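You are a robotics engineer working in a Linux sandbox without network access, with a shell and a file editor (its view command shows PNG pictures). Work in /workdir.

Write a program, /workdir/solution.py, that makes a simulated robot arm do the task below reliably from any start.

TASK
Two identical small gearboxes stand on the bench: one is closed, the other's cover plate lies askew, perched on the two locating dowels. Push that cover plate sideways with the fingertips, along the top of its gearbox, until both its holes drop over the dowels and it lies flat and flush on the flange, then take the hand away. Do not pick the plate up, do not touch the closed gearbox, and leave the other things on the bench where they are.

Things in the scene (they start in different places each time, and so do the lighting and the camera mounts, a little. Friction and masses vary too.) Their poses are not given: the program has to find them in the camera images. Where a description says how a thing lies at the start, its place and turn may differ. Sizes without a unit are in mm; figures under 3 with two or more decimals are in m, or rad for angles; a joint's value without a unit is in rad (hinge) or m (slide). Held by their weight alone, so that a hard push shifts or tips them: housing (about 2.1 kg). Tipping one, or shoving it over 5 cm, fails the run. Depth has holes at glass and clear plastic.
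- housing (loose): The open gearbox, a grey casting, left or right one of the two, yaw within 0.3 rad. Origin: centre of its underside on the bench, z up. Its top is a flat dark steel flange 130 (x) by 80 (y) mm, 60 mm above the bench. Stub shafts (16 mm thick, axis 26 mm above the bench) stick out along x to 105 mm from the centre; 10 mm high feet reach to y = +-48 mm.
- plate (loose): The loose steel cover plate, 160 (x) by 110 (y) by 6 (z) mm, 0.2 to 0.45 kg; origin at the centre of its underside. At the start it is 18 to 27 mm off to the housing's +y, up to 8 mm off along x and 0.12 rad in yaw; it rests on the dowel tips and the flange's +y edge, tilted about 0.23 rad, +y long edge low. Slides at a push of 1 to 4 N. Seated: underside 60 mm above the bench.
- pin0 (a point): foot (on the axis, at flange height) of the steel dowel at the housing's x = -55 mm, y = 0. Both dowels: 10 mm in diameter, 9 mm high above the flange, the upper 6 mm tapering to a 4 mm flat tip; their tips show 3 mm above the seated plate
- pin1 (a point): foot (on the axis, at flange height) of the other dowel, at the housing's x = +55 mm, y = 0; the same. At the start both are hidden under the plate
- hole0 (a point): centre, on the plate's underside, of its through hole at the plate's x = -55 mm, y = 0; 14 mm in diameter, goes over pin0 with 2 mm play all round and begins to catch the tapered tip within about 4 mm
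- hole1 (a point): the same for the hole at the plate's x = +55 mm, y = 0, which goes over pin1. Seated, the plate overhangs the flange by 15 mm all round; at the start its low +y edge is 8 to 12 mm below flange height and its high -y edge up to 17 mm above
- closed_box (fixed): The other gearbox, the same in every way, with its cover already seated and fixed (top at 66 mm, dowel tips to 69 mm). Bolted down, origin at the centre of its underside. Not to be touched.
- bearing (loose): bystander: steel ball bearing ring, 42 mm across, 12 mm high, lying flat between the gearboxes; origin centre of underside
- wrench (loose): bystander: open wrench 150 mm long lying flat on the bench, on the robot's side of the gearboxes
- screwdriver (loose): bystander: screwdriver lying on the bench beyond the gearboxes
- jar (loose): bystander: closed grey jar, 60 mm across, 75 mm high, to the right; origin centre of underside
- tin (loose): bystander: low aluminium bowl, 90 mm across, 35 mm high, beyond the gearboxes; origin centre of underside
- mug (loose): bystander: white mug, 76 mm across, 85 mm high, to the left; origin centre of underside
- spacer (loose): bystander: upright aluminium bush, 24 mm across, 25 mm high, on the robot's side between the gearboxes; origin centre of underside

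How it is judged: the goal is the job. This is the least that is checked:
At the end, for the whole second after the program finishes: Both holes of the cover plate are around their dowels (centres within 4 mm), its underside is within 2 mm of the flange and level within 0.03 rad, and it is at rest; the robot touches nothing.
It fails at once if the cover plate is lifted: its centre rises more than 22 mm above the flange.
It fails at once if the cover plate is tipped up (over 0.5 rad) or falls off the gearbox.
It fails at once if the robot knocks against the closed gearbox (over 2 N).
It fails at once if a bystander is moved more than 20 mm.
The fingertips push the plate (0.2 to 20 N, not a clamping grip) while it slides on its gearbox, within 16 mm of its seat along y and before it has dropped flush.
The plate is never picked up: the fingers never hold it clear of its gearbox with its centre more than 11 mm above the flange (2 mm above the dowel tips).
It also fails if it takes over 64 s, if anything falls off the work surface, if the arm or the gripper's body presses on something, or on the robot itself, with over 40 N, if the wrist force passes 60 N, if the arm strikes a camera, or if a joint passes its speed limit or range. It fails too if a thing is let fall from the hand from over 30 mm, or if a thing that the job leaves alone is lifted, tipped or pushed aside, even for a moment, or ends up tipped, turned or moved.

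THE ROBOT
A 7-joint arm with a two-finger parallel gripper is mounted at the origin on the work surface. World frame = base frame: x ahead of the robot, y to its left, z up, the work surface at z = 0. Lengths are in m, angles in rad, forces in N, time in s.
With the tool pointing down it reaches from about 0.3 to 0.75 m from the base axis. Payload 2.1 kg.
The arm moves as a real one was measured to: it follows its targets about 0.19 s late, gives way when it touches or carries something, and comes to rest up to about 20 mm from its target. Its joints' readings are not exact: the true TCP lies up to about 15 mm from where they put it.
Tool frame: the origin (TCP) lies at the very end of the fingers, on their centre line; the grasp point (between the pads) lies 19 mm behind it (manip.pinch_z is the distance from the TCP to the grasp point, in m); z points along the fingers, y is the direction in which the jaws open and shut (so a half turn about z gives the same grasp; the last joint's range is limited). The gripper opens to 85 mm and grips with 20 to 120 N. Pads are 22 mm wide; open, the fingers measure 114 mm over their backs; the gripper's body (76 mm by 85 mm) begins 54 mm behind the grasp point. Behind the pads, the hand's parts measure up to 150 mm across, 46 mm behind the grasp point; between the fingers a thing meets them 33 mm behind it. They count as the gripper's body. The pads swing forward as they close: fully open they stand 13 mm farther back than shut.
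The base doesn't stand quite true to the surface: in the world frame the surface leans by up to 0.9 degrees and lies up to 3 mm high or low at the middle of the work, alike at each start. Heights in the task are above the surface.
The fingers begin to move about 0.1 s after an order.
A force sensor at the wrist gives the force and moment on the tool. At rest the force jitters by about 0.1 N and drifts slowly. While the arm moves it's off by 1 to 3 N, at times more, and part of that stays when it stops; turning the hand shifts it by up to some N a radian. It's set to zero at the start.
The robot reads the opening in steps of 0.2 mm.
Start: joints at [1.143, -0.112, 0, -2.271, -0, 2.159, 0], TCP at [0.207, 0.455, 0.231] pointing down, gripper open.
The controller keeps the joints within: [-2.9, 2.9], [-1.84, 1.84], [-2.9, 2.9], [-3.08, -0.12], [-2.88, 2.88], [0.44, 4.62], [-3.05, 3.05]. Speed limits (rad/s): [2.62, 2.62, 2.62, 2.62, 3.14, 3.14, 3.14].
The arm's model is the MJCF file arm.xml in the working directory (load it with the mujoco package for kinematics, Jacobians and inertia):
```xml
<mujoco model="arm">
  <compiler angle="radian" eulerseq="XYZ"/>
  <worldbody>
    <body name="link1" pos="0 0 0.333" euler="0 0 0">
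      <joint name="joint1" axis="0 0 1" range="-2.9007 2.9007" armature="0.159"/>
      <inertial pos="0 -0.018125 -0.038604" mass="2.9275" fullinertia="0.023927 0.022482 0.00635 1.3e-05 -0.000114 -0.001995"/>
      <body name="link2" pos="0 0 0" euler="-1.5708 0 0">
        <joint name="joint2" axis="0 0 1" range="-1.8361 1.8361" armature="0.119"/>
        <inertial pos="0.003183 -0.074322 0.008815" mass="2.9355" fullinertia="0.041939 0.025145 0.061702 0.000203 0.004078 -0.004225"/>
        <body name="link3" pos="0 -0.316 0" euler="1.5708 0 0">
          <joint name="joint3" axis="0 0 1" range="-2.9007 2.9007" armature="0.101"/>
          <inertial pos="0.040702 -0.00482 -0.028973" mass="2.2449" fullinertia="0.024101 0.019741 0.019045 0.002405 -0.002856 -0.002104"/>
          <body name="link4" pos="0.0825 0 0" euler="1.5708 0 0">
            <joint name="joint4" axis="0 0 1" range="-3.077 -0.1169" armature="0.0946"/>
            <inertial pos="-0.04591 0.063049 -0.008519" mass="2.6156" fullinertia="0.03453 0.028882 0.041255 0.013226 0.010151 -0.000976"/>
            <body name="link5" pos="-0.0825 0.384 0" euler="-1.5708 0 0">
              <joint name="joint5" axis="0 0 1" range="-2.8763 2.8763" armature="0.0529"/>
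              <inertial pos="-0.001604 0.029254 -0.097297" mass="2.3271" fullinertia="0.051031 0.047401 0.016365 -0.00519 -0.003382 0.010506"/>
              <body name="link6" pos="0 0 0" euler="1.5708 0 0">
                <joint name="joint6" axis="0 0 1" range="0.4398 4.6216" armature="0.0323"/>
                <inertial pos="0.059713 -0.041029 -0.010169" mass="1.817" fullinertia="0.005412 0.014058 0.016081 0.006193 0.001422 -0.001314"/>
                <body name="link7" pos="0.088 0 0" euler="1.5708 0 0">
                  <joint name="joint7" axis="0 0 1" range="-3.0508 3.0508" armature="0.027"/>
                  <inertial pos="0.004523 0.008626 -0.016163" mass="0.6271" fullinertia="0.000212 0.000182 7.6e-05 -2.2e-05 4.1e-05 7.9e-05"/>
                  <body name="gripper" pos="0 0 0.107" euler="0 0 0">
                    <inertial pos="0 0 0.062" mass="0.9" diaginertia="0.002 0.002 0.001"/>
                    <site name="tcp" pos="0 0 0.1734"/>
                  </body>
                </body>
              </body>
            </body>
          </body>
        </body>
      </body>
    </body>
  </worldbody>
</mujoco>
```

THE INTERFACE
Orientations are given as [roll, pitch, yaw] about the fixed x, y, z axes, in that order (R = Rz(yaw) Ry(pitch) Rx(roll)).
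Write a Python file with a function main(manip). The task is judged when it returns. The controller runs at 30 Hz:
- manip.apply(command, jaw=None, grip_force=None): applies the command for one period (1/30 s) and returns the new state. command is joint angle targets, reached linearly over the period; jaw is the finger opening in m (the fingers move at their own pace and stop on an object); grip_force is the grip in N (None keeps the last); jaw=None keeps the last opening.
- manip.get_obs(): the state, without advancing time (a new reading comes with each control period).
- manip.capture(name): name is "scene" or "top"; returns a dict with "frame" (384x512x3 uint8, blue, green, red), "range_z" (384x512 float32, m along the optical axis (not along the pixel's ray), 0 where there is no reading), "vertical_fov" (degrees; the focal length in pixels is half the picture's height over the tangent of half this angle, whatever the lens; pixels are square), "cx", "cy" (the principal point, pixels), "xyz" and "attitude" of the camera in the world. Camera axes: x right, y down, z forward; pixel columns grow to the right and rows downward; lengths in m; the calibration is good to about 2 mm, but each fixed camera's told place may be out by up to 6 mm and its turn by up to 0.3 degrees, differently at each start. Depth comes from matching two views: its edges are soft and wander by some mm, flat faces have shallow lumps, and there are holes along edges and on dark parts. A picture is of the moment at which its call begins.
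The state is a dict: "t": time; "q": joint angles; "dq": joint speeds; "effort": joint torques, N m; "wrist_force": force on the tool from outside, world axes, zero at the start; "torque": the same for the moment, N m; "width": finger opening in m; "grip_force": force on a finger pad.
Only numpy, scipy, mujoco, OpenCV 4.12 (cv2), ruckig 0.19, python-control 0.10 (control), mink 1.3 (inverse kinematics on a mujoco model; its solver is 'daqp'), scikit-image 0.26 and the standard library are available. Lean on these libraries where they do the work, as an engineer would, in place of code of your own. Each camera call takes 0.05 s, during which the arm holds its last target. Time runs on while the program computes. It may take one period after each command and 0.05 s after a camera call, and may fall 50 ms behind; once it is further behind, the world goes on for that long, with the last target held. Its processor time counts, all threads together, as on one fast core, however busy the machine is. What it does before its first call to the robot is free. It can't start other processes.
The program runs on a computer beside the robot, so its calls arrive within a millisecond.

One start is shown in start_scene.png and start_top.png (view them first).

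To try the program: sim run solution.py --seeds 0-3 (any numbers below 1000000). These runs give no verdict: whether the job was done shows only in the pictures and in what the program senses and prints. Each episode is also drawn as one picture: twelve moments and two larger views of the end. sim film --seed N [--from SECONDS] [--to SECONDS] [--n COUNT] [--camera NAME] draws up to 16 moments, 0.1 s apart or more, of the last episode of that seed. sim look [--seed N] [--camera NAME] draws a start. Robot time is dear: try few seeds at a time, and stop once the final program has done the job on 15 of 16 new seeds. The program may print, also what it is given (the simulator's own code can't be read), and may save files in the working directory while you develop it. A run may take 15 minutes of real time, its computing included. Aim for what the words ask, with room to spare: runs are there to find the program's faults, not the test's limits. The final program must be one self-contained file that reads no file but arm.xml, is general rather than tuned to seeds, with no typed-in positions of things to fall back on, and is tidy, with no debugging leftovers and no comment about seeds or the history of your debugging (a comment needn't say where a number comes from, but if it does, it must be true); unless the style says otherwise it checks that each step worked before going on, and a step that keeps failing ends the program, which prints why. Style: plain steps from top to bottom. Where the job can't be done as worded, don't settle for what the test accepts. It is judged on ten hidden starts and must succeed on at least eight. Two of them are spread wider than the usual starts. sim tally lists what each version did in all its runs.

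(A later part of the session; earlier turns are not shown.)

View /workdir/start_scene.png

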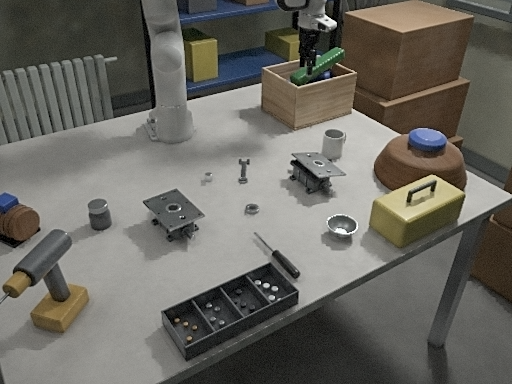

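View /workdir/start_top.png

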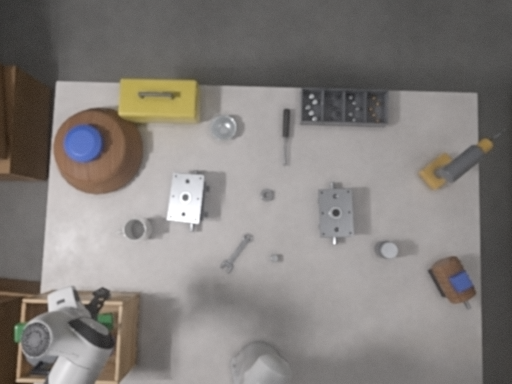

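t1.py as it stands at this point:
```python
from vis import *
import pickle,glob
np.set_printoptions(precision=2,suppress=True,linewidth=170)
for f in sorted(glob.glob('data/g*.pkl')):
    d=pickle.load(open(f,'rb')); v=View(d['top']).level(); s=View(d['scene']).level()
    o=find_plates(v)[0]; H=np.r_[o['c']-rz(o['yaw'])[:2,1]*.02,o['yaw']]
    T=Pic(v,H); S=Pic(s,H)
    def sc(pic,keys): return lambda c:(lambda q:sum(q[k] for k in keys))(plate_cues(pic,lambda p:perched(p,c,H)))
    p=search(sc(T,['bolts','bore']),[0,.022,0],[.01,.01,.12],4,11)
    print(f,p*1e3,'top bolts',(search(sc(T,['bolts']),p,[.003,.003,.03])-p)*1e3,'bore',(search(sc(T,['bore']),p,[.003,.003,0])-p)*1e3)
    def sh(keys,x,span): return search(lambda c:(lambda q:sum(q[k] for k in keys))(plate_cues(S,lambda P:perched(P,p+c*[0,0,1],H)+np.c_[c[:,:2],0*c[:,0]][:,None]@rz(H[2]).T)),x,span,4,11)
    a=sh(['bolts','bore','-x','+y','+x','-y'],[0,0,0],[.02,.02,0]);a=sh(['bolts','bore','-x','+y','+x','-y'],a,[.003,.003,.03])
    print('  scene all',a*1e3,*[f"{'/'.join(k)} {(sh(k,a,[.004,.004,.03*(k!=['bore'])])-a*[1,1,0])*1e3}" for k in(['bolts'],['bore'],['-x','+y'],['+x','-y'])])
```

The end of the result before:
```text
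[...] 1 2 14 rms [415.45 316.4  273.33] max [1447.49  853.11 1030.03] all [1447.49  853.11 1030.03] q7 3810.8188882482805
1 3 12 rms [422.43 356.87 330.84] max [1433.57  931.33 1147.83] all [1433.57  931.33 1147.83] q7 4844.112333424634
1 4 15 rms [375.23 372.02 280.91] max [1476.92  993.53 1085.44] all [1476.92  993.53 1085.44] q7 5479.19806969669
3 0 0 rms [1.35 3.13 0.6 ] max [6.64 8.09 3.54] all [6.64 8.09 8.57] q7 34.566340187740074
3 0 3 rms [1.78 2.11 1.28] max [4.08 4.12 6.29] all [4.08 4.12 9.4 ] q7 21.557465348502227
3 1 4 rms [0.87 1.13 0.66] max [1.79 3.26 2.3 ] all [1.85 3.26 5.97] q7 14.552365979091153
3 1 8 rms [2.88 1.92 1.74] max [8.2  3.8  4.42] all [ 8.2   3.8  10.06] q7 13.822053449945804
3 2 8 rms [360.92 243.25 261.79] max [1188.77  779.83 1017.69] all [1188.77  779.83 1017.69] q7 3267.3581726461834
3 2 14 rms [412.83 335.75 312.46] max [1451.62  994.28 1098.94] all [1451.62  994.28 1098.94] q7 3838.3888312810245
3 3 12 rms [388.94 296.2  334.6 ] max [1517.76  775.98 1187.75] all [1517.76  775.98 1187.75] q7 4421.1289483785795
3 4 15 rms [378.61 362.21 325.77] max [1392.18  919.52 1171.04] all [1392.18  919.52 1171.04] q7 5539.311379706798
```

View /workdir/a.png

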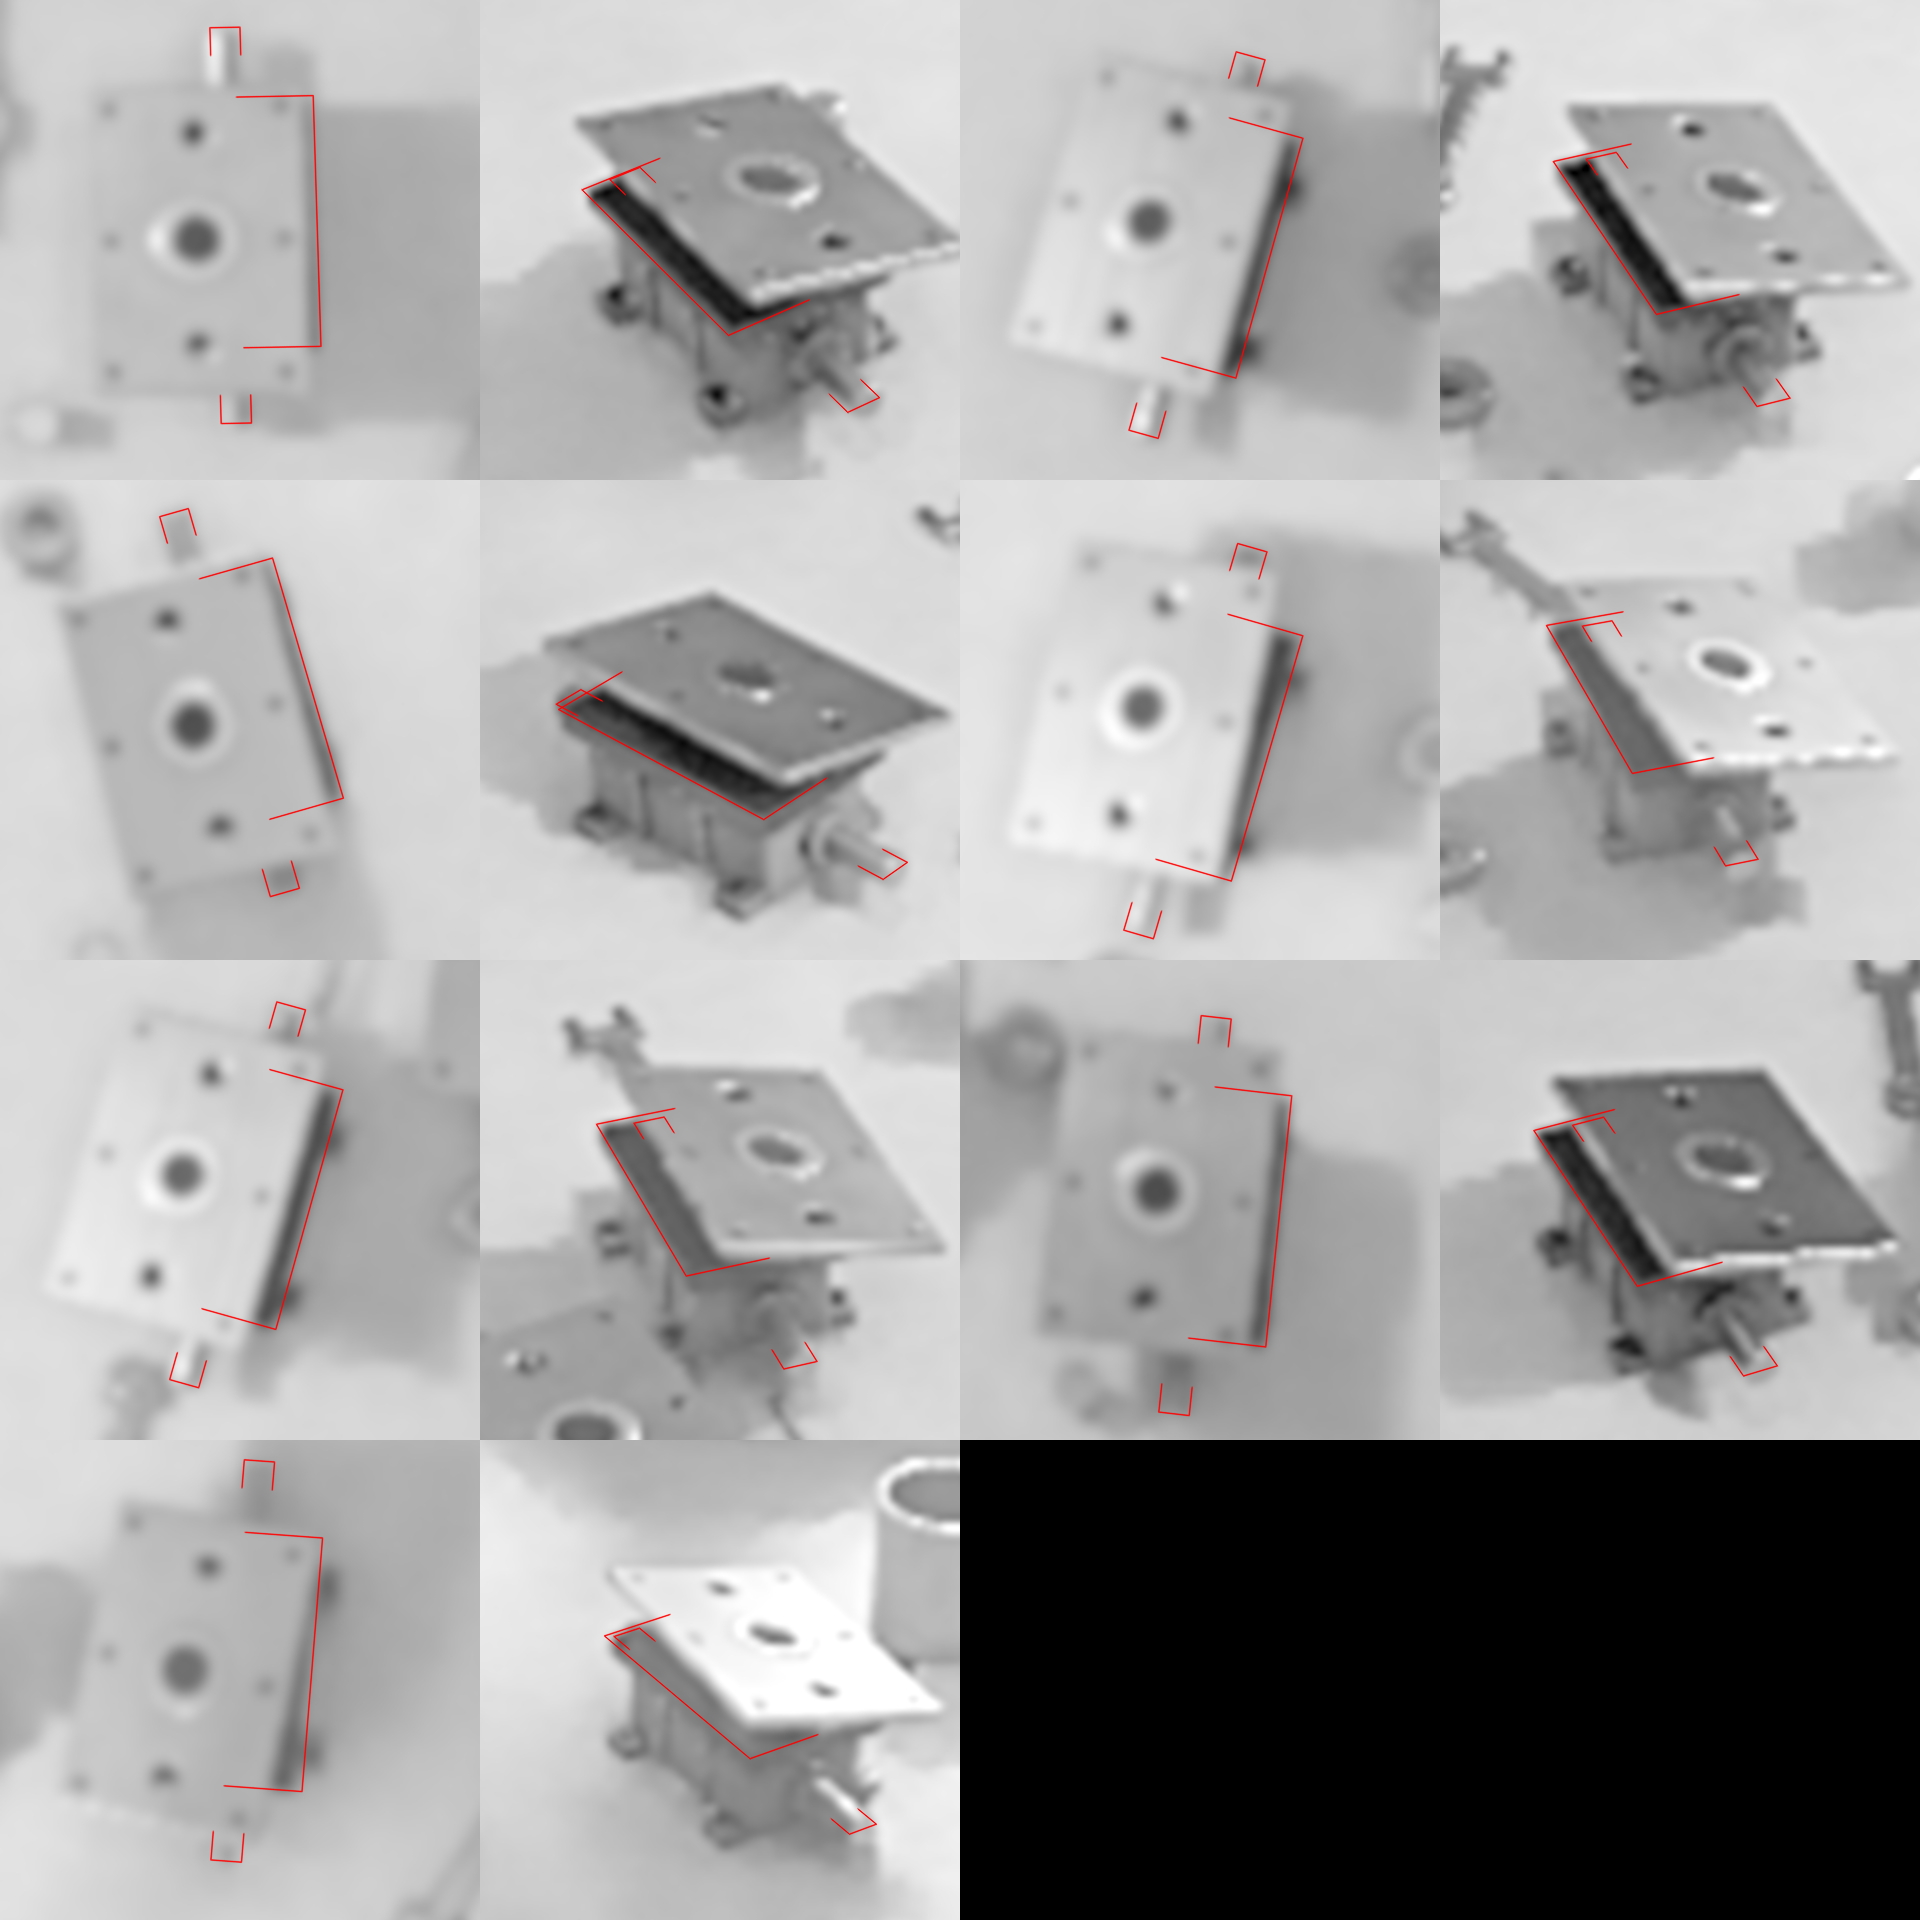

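```bash
cd /workdir; cat > solution.py <<'E'
"""Slide the askew cover plate onto its gearbox's dowels with the fingertips.

The top camera measures the plate against its housing. The open fingers then go
down behind the plate's low edge and push it up the slope: two contacts square
it to the housing, and the pads' friction steers it along x while the scene
camera follows it. Positions are in the bench frame (z = 0 on the bench).
"""
import itertools

import cv2
import mink
import mujoco
import numpy as np
import ruckig
from scipy.spatial.transform import Rotation

cv2.setNumThreads(1)

# The gearbox
PLATE_HALF = np.array([0.080, 0.055])
PLATE_THICK = 0.006
FLANGE_X, FLANGE_Y, FLANGE_Z = 0.065, 0.040, 0.060
SEATED_TOP = FLANGE_Z + PLATE_THICK
SHAFT_END, SHAFT_RADIUS, SHAFT_Z = 0.105, 0.008, 0.028
HOLE_X = 0.055
PERCH_SLOPE = 0.009 / 0.038        # from the rim of a dowel's tip to the flange's edge
BORE_RADIUS = 0.013                # the dark disc in the middle of the plate
BOLTS = np.array([[x, y, 0] for x in (-0.068, 0, 0.068) for y in (-0.044, 0.044)])

# The hand and how it moves
DT = 1 / 30
JAW = 0.085
TIP_BACK = 0.013                   # open fingertips stand this far behind the TCP
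PAD_HALF = 0.011
PAD_Y = JAW / 2 + 0.004            # middle of a pad, from the hand's centre line
TRAVEL_Z, HOVER_Z, PUSH_Z = 0.27, 0.115, 0.042     # heights of the fingertips
STAND_OFF = 0.012
PUSH_SPEED = 0.003
FORCE_LIMIT = 6.0
LAST_START = 44.0                  # a push begun later could not be finished in time


class Failure(Exception):
    """A step did not work; the message says why."""


# ---------------------------------------------------------------- geometry

def yaw_matrix(yaw):
    return Rotation.from_euler("z", yaw).as_matrix()


def tilt_matrix(slope_x, slope_y):
    """The least turn that lays the xy plane on a plane of these slopes."""
    return Rotation.align_vectors([[-slope_x, -slope_y, 1]], [[0, 0, 1]])[0].as_matrix()


def place(points, poses):
    """N points moved by each of K planar poses (x, y, yaw), as K x N x 3."""
    px, py, yaw = np.atleast_2d(poses).T[:, :, None]
    c, s = np.cos(yaw), np.sin(yaw)
    x, y, z = np.asarray(points, float).T
    return np.stack([c * x - s * y + px, s * x + c * y + py, z + 0 * c], -1)


def relative(pose, frame):
    """A planar pose as seen from another."""
    return np.r_[(pose[:2] - frame[:2]) @ yaw_matrix(frame[2])[:2, :2], pose[2] - frame[2]]


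def grid(*axes):
    return np.stack(np.meshgrid(*axes, indexing="ij"), -1).reshape(-1, len(axes))


def search(score, start, span, steps, rounds):
    """Maximise score (of many candidates at once) on ever finer grids."""
    best, span = np.array(start, float), np.array(span, float)
    for _ in range(rounds):
        candidates = best + grid(*[np.linspace(-s, s, steps) if s else [0] for s in span])
        best = candidates[np.argmax(score(candidates))]
        span *= min(0.5, 3 / (steps - 1))
    return best


def fit_plane(points, centre):
    """(slope x, slope y, height at centre), leaving out stray points."""
    design = np.c_[points[:, :2] - centre[:2], np.ones(len(points))]
    keep = np.ones(len(points), bool)
    for _ in range(4):
        plane = np.linalg.lstsq(design[keep], points[keep, 2], rcond=None)[0]
        miss = abs(design @ plane - points[:, 2])
        keep = miss < 3 * np.median(miss)
    return plane


# ---------------------------------------------------------------- seeing

class Camera:
    """A fixed camera, with its pose referred to the bench it sees."""

    def __init__(self, manip, name):
        self.manip, self.name = manip, name
        shot = manip.capture(name)
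        rows, columns = shot["range_z"].shape
        self.focal = rows / 2 / np.tan(np.radians(shot["vertical_fov"]) / 2)
        self.principal = np.array([shot["cx"], shot["cy"]])
        pixels = np.dstack(np.meshgrid(np.arange(columns), np.arange(rows)))
        self.rays = np.dstack([(pixels - self.principal) / self.focal, np.ones((rows, columns))])
        self.turn = Rotation.from_euler("xyz", shot["attitude"]).as_matrix()
        self.position = np.array(shot["xyz"], float)
        self.look(6)

        points = self.cloud()[::3, ::3].reshape(-1, 3)
        reach = np.hypot(points[:, 0], points[:, 1])
        points = points[(points[:, 0] > 0.25) & (reach < 0.8) & (abs(points[:, 2]) < 0.03)]
        if len(points) < 500:
            raise Failure(f"the {name} camera does not see the bench")
        slope_x, slope_y, height = fit_plane(points, np.zeros(2))
        self.bench_turn = tilt_matrix(slope_x, slope_y)
        self.bench_origin = np.array([0, 0, height])
        self.turn = self.bench_turn.T @ self.turn
        self.position = self.bench_turn.T @ (self.position - self.bench_origin)

    def look(self, count=1):
        """Take the mean of some pictures; depth is NaN where there is none."""
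        shots = [self.manip.capture(self.name) for _ in range(count)]
        self.grey = sum(cv2.cvtColor(s["frame"].astype("f4"), cv2.COLOR_BGR2GRAY) for s in shots) / count
        seen = sum(s["range_z"] > 0 for s in shots)
        self.depth = (sum(s["range_z"] for s in shots) / np.where(seen, seen, np.nan)).astype("f4")

    def cloud(self, window=np.s_[:]):
        return (self.rays[window] * self.depth[window][..., None]) @ self.turn.T + self.position

    def local(self, points):
        return (points - self.position) @ self.turn

    def project(self, points):
        local = self.local(points)
        return local[..., :2] / local[..., 2:] * self.focal + self.principal

    def plate_plane(self, pose):
        """The plane through the depth points on the middle of a plate at this pose."""
        u, v = self.project(np.r_[pose[:2], SEATED_TOP]).astype(int)
        points = self.cloud(np.s_[max(v - 40, 0):v + 40, max(u - 40, 0):u + 40]).reshape(-1, 3)
        inside = abs((points[:, :2] - pose[:2]) @ yaw_matrix(pose[2])[:2, :2]) < PLATE_HALF - 0.017
        points = points[inside.all(1) & (abs(points[:, 2] - SEATED_TOP) < 0.025)]
        if len(points) < 100:
            raise Failure(f"the {self.name} camera does not see the plate")
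        return fit_plane(points, pose)


class Patch:
    """The part of an image round a gearbox, smoothed and read between pixels."""
    HALF, ZOOM = 52, 4

    def __init__(self, camera, image, centre, blur, background=None):
        self.camera = camera
        middle = np.round(camera.project(np.r_[centre[:2], FLANGE_Z]))
        self.corner = middle - self.HALF
        part = cv2.getRectSubPix(image.astype("f4"), (2 * self.HALF + 1,) * 2, tuple(middle))
        smooth = cv2.GaussianBlur(part, (0, 0), blur)
        if background:
            smooth -= cv2.GaussianBlur(part, (0, 0), background)
        self.image = cv2.resize(smooth, None, fx=self.ZOOM, fy=self.ZOOM, interpolation=cv2.INTER_CUBIC)

    def at(self, points):
        """Values at K x N points of the bench frame."""
        pixels = (self.camera.project(points) - self.corner + 0.5) * self.ZOOM - 0.5
        return cv2.remap(self.image, pixels.astype("f4"), None, cv2.INTER_LINEAR,
                         borderMode=cv2.BORDER_REPLICATE)


def find_covers(top):
    """Rough (pose, plane) of each cover plate in the top depth, most tilted first."""
    cloud = top.cloud()
    height = cv2.medianBlur(np.nan_to_num(cloud[..., 2]).astype("f4"), 3)
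    level = cv2.morphologyEx((abs(height - 0.071) < 0.029).astype("u1"), cv2.MORPH_CLOSE, np.ones((3, 3)))
    width = int(0.075 * top.focal / top.position[2]) | 1       # wider than the jar
    cores = cv2.morphologyEx(level, cv2.MORPH_OPEN, cv2.getStructuringElement(cv2.MORPH_ELLIPSE, (width, width)))
    count, labels = cv2.connectedComponents(cores)
    covers = []
    for label in range(1, count):
        points = cloud[(labels == label) & np.isfinite(top.depth)]
        spread, axes = np.linalg.eigh(np.cov(points[:, :2].T))
        sized = abs(np.sqrt(3 * spread[::-1]) - PLATE_HALF).max() < 0.014
        if sized and abs(np.median(points[:, 2]) - 0.069) < 0.01:
            pose = np.r_[points[:, :2].mean(0), np.arctan(axes[1, 1] / axes[0, 1])]
            covers.append((pose, top.plate_plane(pose)))
    return sorted(covers, key=lambda cover: -np.hypot(*cover[1][:2]))


def on_plate(points, pose, plane, slides=(0, 0, 0)):
    """Points given from the middle of the plate's top, for each slide in its own plane."""
    turn = tilt_matrix(*plane[:2])
    slides = np.atleast_2d(slides) + [0, 0, pose[2]]
    return place(points, slides) @ turn.T + [pose[0], pose[1], plane[2]]


def slid(pose, plane, slide):
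    return np.r_[on_plate([[0, 0, 0]], pose, plane, slide)[0, 0, :2], pose[2] + slide[2]]


def mark_score(camera, centre):
    """How well the bore and the bolt holes show, given a map from plate to bench points."""
    smooth = Patch(camera, camera.grey, centre, 0.5)
    spots = Patch(camera, camera.grey, centre, 0.8, background=2)
    angles = np.linspace(0, 2 * np.pi, 20, endpoint=False)
    ring = np.c_[np.cos(angles), np.sin(angles), 0 * angles]

    def score(to_bench):
        rim = smooth.at(to_bench(ring * (BORE_RADIUS + 0.0025))) - smooth.at(to_bench(ring * (BORE_RADIUS - 0.0025)))
        return 16 * np.sqrt(rim.clip(0)).mean(1) - spots.at(to_bench(BOLTS)).clip(-12, 12).sum(1)
    return score


def measure_plate(top, pose):
    """The plate's pose from its markings, and its plane from depth."""
    plane = top.plate_plane(pose)
    marks = mark_score(top, pose)
    slide = search(lambda s: marks(lambda p: on_plate(p, pose, plane, s)), [0, 0, 0], [0.014, 0.014, 0.14], 15, 3)
    pose = slid(pose, plane, slide)
    return pose, top.plate_plane(pose)


def measure_housing(top, plate, plane):
    """The housing's pose from what sticks out: the dark flange's edge and the shafts."""
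    grey = Patch(top, top.grey, plate, 0.5)
    height = Patch(top, cv2.medianBlur(np.nan_to_num(top.cloud()[..., 2]).clip(0, 0.03).astype("f4"), 3), plate, 0.5)
    corners = np.c_[grid([-1, 1], [-1, 1]) * PLATE_HALF, np.zeros(4)]
    outline = cv2.convexHull(top.project(on_plate(corners, plate, plane)[0]).astype("f4"))

    def brighter(rise):
        return np.sqrt(rise.clip(0))

    def different(rise):
        return np.sqrt(abs(rise))

    def lower(rise):
        return -rise * 200

    # image, from, to, outward, response, weight, least distance from the plate in pixels
    edges = [(grey, [-FLANGE_X, -FLANGE_Y, FLANGE_Z], [FLANGE_X, -FLANGE_Y, FLANGE_Z], [0, -1, 0], brighter, 0.3, -1)]
    for side in (-1, 1):
        x, end = side * FLANGE_X, side * SHAFT_END
        across = [end, -SHAFT_RADIUS, SHAFT_Z], [end, SHAFT_RADIUS, SHAFT_Z], [side, 0, 0]
        edges += [(grey, [x, -FLANGE_Y, FLANGE_Z], [x, -0.025, FLANGE_Z], [side, 0, 0], brighter, 1, 0.3),
                  (grey, *across, different, 1, 1),
                  (height, *across, lower, 1, 2)]
        for flank in (-1, 1):
            y = flank * SHAFT_RADIUS
            edges.append((height, [side * 0.08, y, SHAFT_Z], [end, y, SHAFT_Z], [0, flank, 0], lower, 1, 2))

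    def score(poses, guess):
        total = np.zeros(len(poses))
        for patch, start, stop, outward, response, weight, margin in edges:
            count = round(np.linalg.norm(np.subtract(stop, start)) / 0.0015)
            points = np.linspace(start, stop, 2 * count + 1)[1::2]
            pixels = top.project(place(points, guess)[0])
            points = points[[-cv2.pointPolygonTest(outline, tuple(p), True) > margin for p in pixels]]
            if len(points):
                step = 0.002 * np.array(outward)
                rise = patch.at(place(points + step, poses)) - patch.at(place(points - step, poses))
                total += weight * response(rise).sum(1)
        return total

    housing = np.r_[place([[0, -0.0235, 0]], plate)[0, 0, :2], plate[2]]
    for span, steps, rounds in (([0.013, 0.01, 0.17], 15, 1), ([0.004, 0.004, 0.04], 9, 2), ([0.002, 0.002, 0.02], 7, 2)):
        housing = search(lambda poses: score(poses, housing), housing, span, steps, rounds)
    return housing


def perched_plane(plate, housing):
    """The plane of the plate's top while it rests on the dowel tips and the flange's edge."""
    slope = -PERCH_SLOPE * yaw_matrix(housing[2])[:2, 1]
    rise = (FLANGE_Y - relative(plate, housing)[1]) * PERCH_SLOPE
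    return np.r_[slope, FLANGE_Z + rise + PLATE_THICK * np.hypot(1, PERCH_SLOPE)]


def align_scene_camera(scene, plate, plane):
    """Shift the scene camera so that it sees the plate where the top camera does."""
    marks = mark_score(scene, plate)
    shift = search(lambda s: marks(lambda p: on_plate(p, plate, plane) + s[:, None]), [0, 0, 0], [0.026, 0.026, 0], 35, 2)
    scene.position -= shift


class PlateTracker:
    """Follows the perched plate in the scene camera by matching its first picture."""

    def __init__(self, scene, plate, plane):
        self.scene, self.plate, self.plane = scene, plate, plane
        points = grid(np.arange(-0.084, 0.0841, 0.004), np.arange(-0.056, 0.0481, 0.003), [0])
        self.points = points[np.hypot(abs(points[:, 0]) - HOLE_X, points[:, 1]) > 0.014]
        self.slide = np.zeros(3)
        self.template = self.texture(self.patch(), self.slide)[0]

    def patch(self):
        return Patch(self.scene, np.log(self.scene.grey + 20), self.plate, 0.7, background=2)

    def texture(self, patch, slides):
        values = np.tanh(patch.at(on_plate(self.points, self.plate, self.plane, slides)) / 0.1)
        return values / np.linalg.norm(values, axis=1, keepdims=True)

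    def update(self):
        """The plate's pose now, and how well it matches (1 at best)."""
        self.scene.look()
        patch = self.patch()
        self.slide = search(lambda s: self.texture(patch, s) @ self.template, self.slide, [0.002, 0.002, 0.02], 3, 4)
        return slid(self.plate, self.plane, self.slide), self.texture(patch, self.slide)[0] @ self.template


def fingertip_error(scene, tips, turn):
    """Where the scene camera's depth shows the pads, less where the joints put them."""
    view = tips - scene.position
    view /= np.linalg.norm(view)
    across = np.cross(view, turn[:, 2])
    across /= np.linalg.norm(across)
    half = PAD_HALF * abs(across @ turn[:, 0]) + 0.004 * abs(across @ turn[:, 1])
    axes = np.array([across, -turn[:, 2]])
    on_pad = grid(np.linspace(-1, 1, 5) * (half - 0.002), np.linspace(0.002, 0.02, 6)) @ axes - 0.005 * view
    beside = np.r_[grid([-half - 0.004, half + 0.004], np.linspace(0, 0.015, 6)),
                   grid(np.linspace(-half, half, 6), [-0.004, -0.008])] @ axes
    pads = tips + np.outer([-PAD_Y, PAD_Y], turn[:, 1])
    on_pad, beside = [(pads[:, None] + p).reshape(-1, 3) for p in (on_pad, beside)]

    def behind(points):
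        seen = cv2.remap(scene.depth, scene.project(points).astype("f4"), None, cv2.INTER_NEAREST)
        return seen - scene.local(points)[..., 2]

    def score(shifts):
        hit = np.exp(-(behind(on_pad + shifts[:, None]) / 0.012) ** 2)
        free = (behind(beside + shifts[:, None]) / 0.04).clip(0, 1)
        return (np.nan_to_num(hit, nan=0.3).mean(1) + np.nan_to_num(free, nan=0.7).mean(1)) / 2

    shift = search(score, [0, 0, 0], [0.024] * 3, 15, 2)
    return shift, score(shift[None])[0]


# ---------------------------------------------------------------- moving

class Arm:
    """Steers the middle of the open fingertips, as (x, y, z, yaw), pointing down."""
    GAIN, INTEGRAL_GAIN, LAG = 0.7, 4.0, 0.19      # a joint loop against friction and sag

    def __init__(self, manip, bench_turn, bench_origin):
        self.manip, self.bench_turn, self.bench_origin = manip, bench_turn, bench_origin
        self.model = mujoco.MjModel.from_xml_path("arm.xml")
        self.solver = mink.Configuration(self.model)
        self.task = mink.FrameTask("tcp", "site", position_cost=1, orientation_cost=0.3)
        self.posture = mink.PostureTask(self.model, cost=1e-3)
        self.limits = [mink.ConfigurationLimit(self.model, min_distance_from_limits=0.1)]
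        self.error = np.zeros(3)                   # seen less reckoned fingertips
        self.state = manip.get_obs()
        self.joints, self.expected = self.state["q"].copy(), self.state["q"].copy()
        self.integral = np.zeros(7)
        self.forces = [self.state["wrist_force"]]
        self.zero_force()
        tips, turn = self.fingertips()
        self.target = np.r_[tips, np.arctan2(turn[1, 0], turn[0, 0])]

    def fingertips(self):
        self.solver.update(self.state["q"])
        tcp = self.solver.get_transform_frame_to_world("tcp", "site")
        turn = self.bench_turn.T @ tcp.rotation().as_matrix()
        place_on_bench = self.bench_turn.T @ (tcp.translation() - self.bench_origin)
        return place_on_bench - TIP_BACK * turn[:, 2] + self.error, turn

    def correct(self, shift):
        self.error += shift
        self.target[:3] += shift

    def zero_force(self):
        self.force_zero = np.mean(self.forces[-8:], axis=0)

    def force(self):
        return np.linalg.norm(np.mean(self.forces[-3:], axis=0) - self.force_zero)

    def step(self, target):
        self.target = np.array(target, float)
        turn = self.bench_turn @ Rotation.from_euler("xyz", [np.pi, 0, target[3]]).as_matrix()
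        tcp = self.bench_turn @ (self.target[:3] - self.error) + self.bench_origin + TIP_BACK * turn[:, 2]
        self.task.set_target(mink.SE3.from_rotation_and_translation(mink.SO3.from_matrix(turn), tcp))
        self.posture.set_target(self.joints)
        self.solver.update(self.joints)
        for _ in range(2):
            motion = mink.solve_ik(self.solver, [self.task, self.posture], 1, "daqp", 1e-6, limits=self.limits)
            self.solver.integrate_inplace(motion, 1)
        self.joints = self.solver.q.copy()

        miss = (self.expected - self.state["q"]).clip(-0.02, 0.02)
        self.integral = (self.integral + self.INTEGRAL_GAIN * DT * miss).clip(-0.08, 0.08)
        before = self.state["t"]
        self.state = self.manip.apply(self.joints + self.GAIN * miss + self.integral, jaw=JAW)
        self.expected += (self.joints - self.expected) * (1 - np.exp((before - self.state["t"]) / self.LAG))
        self.forces.append(self.state["wrist_force"])

    def move(self, goal, speed, force_limit=np.inf):
        """A straight move; False if it met more than force_limit and stopped."""
        plan, path = ruckig.InputParameter(4), ruckig.Trajectory(4)
        plan.current_position, plan.target_position = self.target, goal
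        plan.max_velocity = [speed] * 3 + [1.0]
        plan.max_acceleration = [0.6] * 3 + [2.0]
        plan.max_jerk = [4.0] * 3 + [12.0]
        plan.synchronization = ruckig.Synchronization.Phase
        ruckig.Ruckig(4).calculate(plan, path)
        for time in np.arange(DT, path.duration + DT, DT):
            self.step(path.at_time(min(time, path.duration))[0])
            if self.force() > force_limit:
                return False
        return True

    def rise_to(self, height, speed):
        self.move([*self.target[:2], height, self.target[3]], speed)

    def settle(self):
        for tick in range(60):
            self.step(self.target)
            if tick >= 12 and np.linalg.norm(self.fingertips()[0] - self.target[:3]) < 0.0015:
                break
        if np.linalg.norm(self.fingertips()[0] - self.target[:3]) > 0.005:
            raise Failure("the arm does not reach its target")


# ---------------------------------------------------------------- the steps

def edge_reach(offset, side):
    """How far out along side (a housing axis) the fingers' middle is when one meets the plate."""
    return offset[:2] @ side + PLATE_HALF @ abs(side) + PAD_HALF + (PAD_Y + 0.004) * abs(offset[2])


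def lower_hand(arm, scene, obstacles, housing, offset, side):
    """Put the fingertips down beside the plate's edge, square to the housing."""
    along = side[::-1]
    middle = offset[:2] @ along / 2
    touch = edge_reach(offset, side)
    local = (obstacles[:, :2] - housing[:2]) @ yaw_matrix(housing[2])[:2, :2]
    out = local[abs(abs(local @ along - middle) - PAD_Y - 0.003) < 0.018] @ side - touch
    room = out[out > -PAD_HALF].min(initial=1) - PAD_HALF
    if room < 0.006:
        raise Failure("there is no room for the fingers beside the plate")
    spot = side * (touch + min(STAND_OFF, room / 2)) + along * middle
    spot = place([[*spot, 0]], housing)[0, 0, :2]
    yaw = housing[2] + np.pi / 2 * abs(side[1])

    arm.move([*spot, TRAVEL_Z - 0.05, yaw], 0.35)
    arm.rise_to(HOVER_Z, 0.2)
    arm.settle()
    scene.look(4)
    shift, match = fingertip_error(scene, *arm.fingertips())
    print(f"fingertips seen {np.round(shift * 1000, 1)} mm off (match {match:.2f}), room {room * 1000:.0f} mm")
    if match < 0.55:
        raise Failure("the scene camera does not find the fingertips")
    arm.correct(shift)
    arm.move([*spot, HOVER_Z - 0.02, yaw], 0.05)
    arm.settle()
    arm.zero_force()
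    if not arm.move([*spot, PUSH_Z, yaw], 0.04, force_limit=4):
        raise Failure("the fingers met something on the way down")
    arm.settle()
    arm.zero_force()


def steer_plate(arm, scene, tracker, housing, start):
    """Push up the slope, steering x to zero before the holes reach the dowels."""
    axes = yaw_matrix(housing[2])
    offset, lean = start.copy(), 0.0

    def hand_y():
        return (arm.fingertips()[0][:2] - housing[:2]) @ axes[:2, 1]

    def advance(direction, speed):
        for _ in range(3):
            arm.step(arm.target + np.r_[axes @ direction, 0] * speed * DT * 1.5)

    # Far from the dowels the plate slides in one plane, and the camera follows it.
    while offset[1] > 0.007 and arm.force() < FORCE_LIMIT:
        pose, match = tracker.update()
        if match < 0.5:
            return "the camera lost the plate"
        offset += 0.6 * (relative(pose, housing) - offset)
        gap = hand_y() - edge_reach(offset, np.array([0, 1]))
        if gap < -0.012:
            return "the fingers passed the plate's edge without moving it"
        touching = start[1] - offset[1] > 0.0007 or arm.force() > 1.2
        lean = np.clip(-offset[0] / max(0.4 * (offset[1] - 0.007), 0.003), -1.4, 1.4) if touching else 0
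        direction = np.array([lean, -1, PERCH_SLOPE * touching]) / np.hypot(lean, 1)
        advance(direction, PUSH_SPEED * (2 if gap > 0.006 and not touching else 1))

    # Then straight on until it drops, but not past its seat.
    end = hand_y() - offset[1] - 0.0005
    deadline = arm.state["t"] + 6
    while hand_y() > end and arm.force() < FORCE_LIMIT and arm.state["t"] < deadline:
        scene.look()
        if np.hypot(*scene.plate_plane(housing)[:2]) < 0.07:
            return "the plate dropped"
        advance(np.array([0, -1, PERCH_SLOPE]), PUSH_SPEED)
    return f"the push ended at {arm.force():.1f} N"


def nudge_plate(arm, housing, side):
    """Push the plate a little past its seat, unless the dowels stop it first."""
    outward = yaw_matrix(housing[2])[:2, :2] @ side
    distance = (arm.target[:2] - housing[:2]) @ outward - edge_reach(np.zeros(3), side) + 0.003
    free = arm.move(arm.target - np.r_[outward * distance, 0, 0], 2 * PUSH_SPEED, FORCE_LIMIT)
    return "the nudge ran its length" if free else "the plate stopped against the dowels"


def withdraw(arm, housing, side, home):
    """Back off the plate's edge, then leave the top camera's view of the gearbox."""
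    outward = yaw_matrix(housing[2])[:2, :2] @ side
    arm.move(arm.target + np.r_[outward * 0.008, 0, 0], 0.03)
    arm.settle()
    arm.rise_to(TRAVEL_Z - 0.05, 0.25)
    arm.move(home, 0.35)


def seat_cover(manip):
    # 1. Find the askew plate and the housing under it.
    top, scene = Camera(manip, "top"), Camera(manip, "scene")
    covers = find_covers(top)
    if not covers or np.hypot(*covers[0][1][:2]) < 0.12:
        raise Failure("no tilted cover plate is in sight")
    plate, plane = measure_plate(top, covers[0][0])
    housing = measure_housing(top, plate, plane)
    offset = relative(plate, housing)
    print(f"housing at {housing.round(3)}, plate off by {np.round(offset * 1000, 1)} (mm, mm, mrad)")
    if abs(offset[0]) > 0.016 or not 0.01 < offset[1] < 0.036:
        raise Failure("the housing was not found under the plate")

    # 2. Note what the fingers must keep clear of, and ready the scene camera.
    points = top.cloud().reshape(-1, 3)
    points = points[points[:, 2] > PUSH_Z - 0.008]
    local = abs((points[:, :2] - plate[:2]) @ yaw_matrix(plate[2])[:2, :2])
    obstacles = points[(local > PLATE_HALF + [0.012, 0.01]).any(1)]
    plane = perched_plane(plate, housing)
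    align_scene_camera(scene, plate, plane)
    tracker = PlateTracker(scene, plate, plane)

    arm = Arm(manip, top.bench_turn, top.bench_origin)
    arm.rise_to(TRAVEL_Z, 0.2)
    home = arm.target.copy()
    side = np.array([0, 1])
    for attempt in itertools.count():
        # 3. Push: first from the low edge, and after that from wherever the plate sticks out.
        try:
            lower_hand(arm, scene, obstacles, housing, offset, side)
        except Failure:
            arm.rise_to(TRAVEL_Z - 0.05, 0.1)
            raise
        if attempt == 0:
            print(steer_plate(arm, scene, tracker, housing, offset))
        else:
            print(nudge_plate(arm, housing, side))

        # 4. Take the hand away and check that the plate lies flat at flange height.
        withdraw(arm, housing, side, home)
        arm.settle()
        top.look(4)
        scene.look(4)
        plate, plane = measure_plate(top, housing)
        plane = (plane + scene.plate_plane(plate)) / 2
        offset = relative(plate, housing)
        tilt, lift = np.hypot(*plane[:2]), plane[2] - SEATED_TOP
        print(f"plate off by {np.round(offset * 1000, 1)}, tilt {tilt:.3f} rad, {lift * 1000:.1f} mm high")
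        if tilt < 0.05 and lift < 0.003:
            return
        if arm.state["t"] > LAST_START:
            raise Failure("the plate is still not seated, and there is no time for another push")
        axis = np.argmax(abs(offset[:2]))
        side = np.eye(2)[axis] * np.sign(offset[axis])


def main(manip):
    try:
        seat_cover(manip)
        print("The cover plate is seated.")
    except Failure as reason:
        print(f"Stopped: {reason}.")
E
cat > off.py <<'E'
import pickle,glob,time,sys
from solution import *
np.set_printoptions(precision=3,suppress=True,linewidth=170)
class Fake:
    def __init__(s,d): s.d=d; s.i=0
    def capture(s,n): s.i+=1; return s.d[n][s.i%len(s.d[n])]
    def get_obs(s): return s.d['obs']
if __name__=='__main__':
  for f in sorted(glob.glob('data/g*.pkl')):
    d=pickle.load(open(f,'rb')); m=Fake(d); t0=time.process_time()
    top,scene=Camera(m,'top'),Camera(m,'scene'); cv=find_covers(top)
    plate,plane=measure_plate(top,cv[0][0]); H=measure_housing(top,plate,plane); pp=perched_plane(plate,H)
    p0=scene.position.copy(); align_scene_camera(scene,plate,pp); tr=PlateTracker(scene,plate,pp)
    t1=time.process_time(); r=tr.update(); t2=time.process_time()
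    print(f,len(cv),relative(plate,H)*1e3,plane,pp,(scene.position-p0)*1e3,'%.2f %.3f'%(t1-t0,t2-t1))
    c,cp=measure_plate(top,cv[1][0]); print('   closed',cp,scene.plate_plane(c))
    for h in d.get('h',[]):
        m.d=h; r=tr.update(); scene.look(3); a=Arm(m,top.bench_turn,top.bench_origin); t0=time.process_time(); s,sc=fingertip_error(scene,*a.fingertips()); print('   track',relative(r[0],plate)*1e3,r[1],'tips',s*1e3,sc,time.process_time()-t0)
E
OMP_NUM_THREADS=1 python3 off.py
```

```text
data/g0.pkl 2 [ -5.786  25.217 -14.286] [ 0.003 -0.201  0.07 ] [ 0.011 -0.237  0.07 ] [ 1.664 -3.329  0.   ] 0.26 0.012
   closed [ 0.013 -0.007  0.065] [0.014 0.011 0.067]
data/g1.pkl 2 [  0.922  25.793 -10.   ] [-0.068 -0.22   0.07 ] [-0.058 -0.23   0.07 ] [ 6.388 -2.384  0.   ] 0.25 0.014
   closed [ 0.033 -0.007  0.066] [ 0.009 -0.027  0.065]
data/g2.pkl 2 [ -7.281  25.332 -38.571] [ 0.064 -0.194  0.069] [ 0.061 -0.229  0.07 ] [-5.443  8.907  0.   ] 0.22 0.011
   closed [-0.003 -0.007  0.068] [-0.004  0.014  0.068]
data/g3.pkl 2 [ 8.328 26.625 62.321] [-0.041 -0.209  0.069] [-0.065 -0.228  0.069] [10.571 -2.789  0.   ] 0.23 0.014
   closed [0.015 0.003 0.066] [-0.032 -0.016  0.065]
data/g4.pkl 2 [  0.147  28.5   -18.036] [-0.06  -0.223  0.069] [-0.06  -0.229  0.069] [2.384 0.135 0.   ] 0.26 0.014
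   closed [ 0.015 -0.001  0.066] [ 0.007 -0.044  0.066]
   track [ 0.308 -0.168 -2.5  ] 0.9339033 tips [-8.816  1.959 -9.306] 0.7300701214147793 0.048635106999999955
   track [ 0.068 -0.234 -5.   ] 0.94538647 tips [-10.041   1.959 -12.735] 0.6991076006030238 0.05869825800000017
data/g5.pkl 2 [  8.021  25.519 -18.036] [-0.028 -0.238  0.069] [-0.033 -0.235  0.07 ] [-2.204  6.657  0.   ] 0.23 0.012
   closed [ 0.031 -0.018  0.067] [0.032 0.022 0.066]
   track [-0.247 -0.038  5.   ] 0.96404403 tips [-3.918  4.653  1.714] 0.7382114331501992 0.053418010999999765
   track [0.  0.  2.5] 0.98381853 tips [-7.592  6.857 -8.571] 0.691956295428344 0.05274106000000023
data/g6.pkl 2 [  -7.317   21.196 -121.429] [-0.027 -0.232  0.07 ] [-0.016 -0.236  0.071] [-2.924 -2.339  0.   ] 0.21 0.015
   closed [ 0.027 -0.027  0.066] [ 0.006 -0.004  0.066]
   track [ 0.292 -0.192  0.   ] 0.94983464 tips [-9.551 -0.735 -3.429] 0.7534438309696306 0.05567462499999998
   track [ 0.   0.  -2.5] 0.9561661 tips [-10.286  -2.694  -2.694] 0.7189178173406517 0.05010184800000017
```

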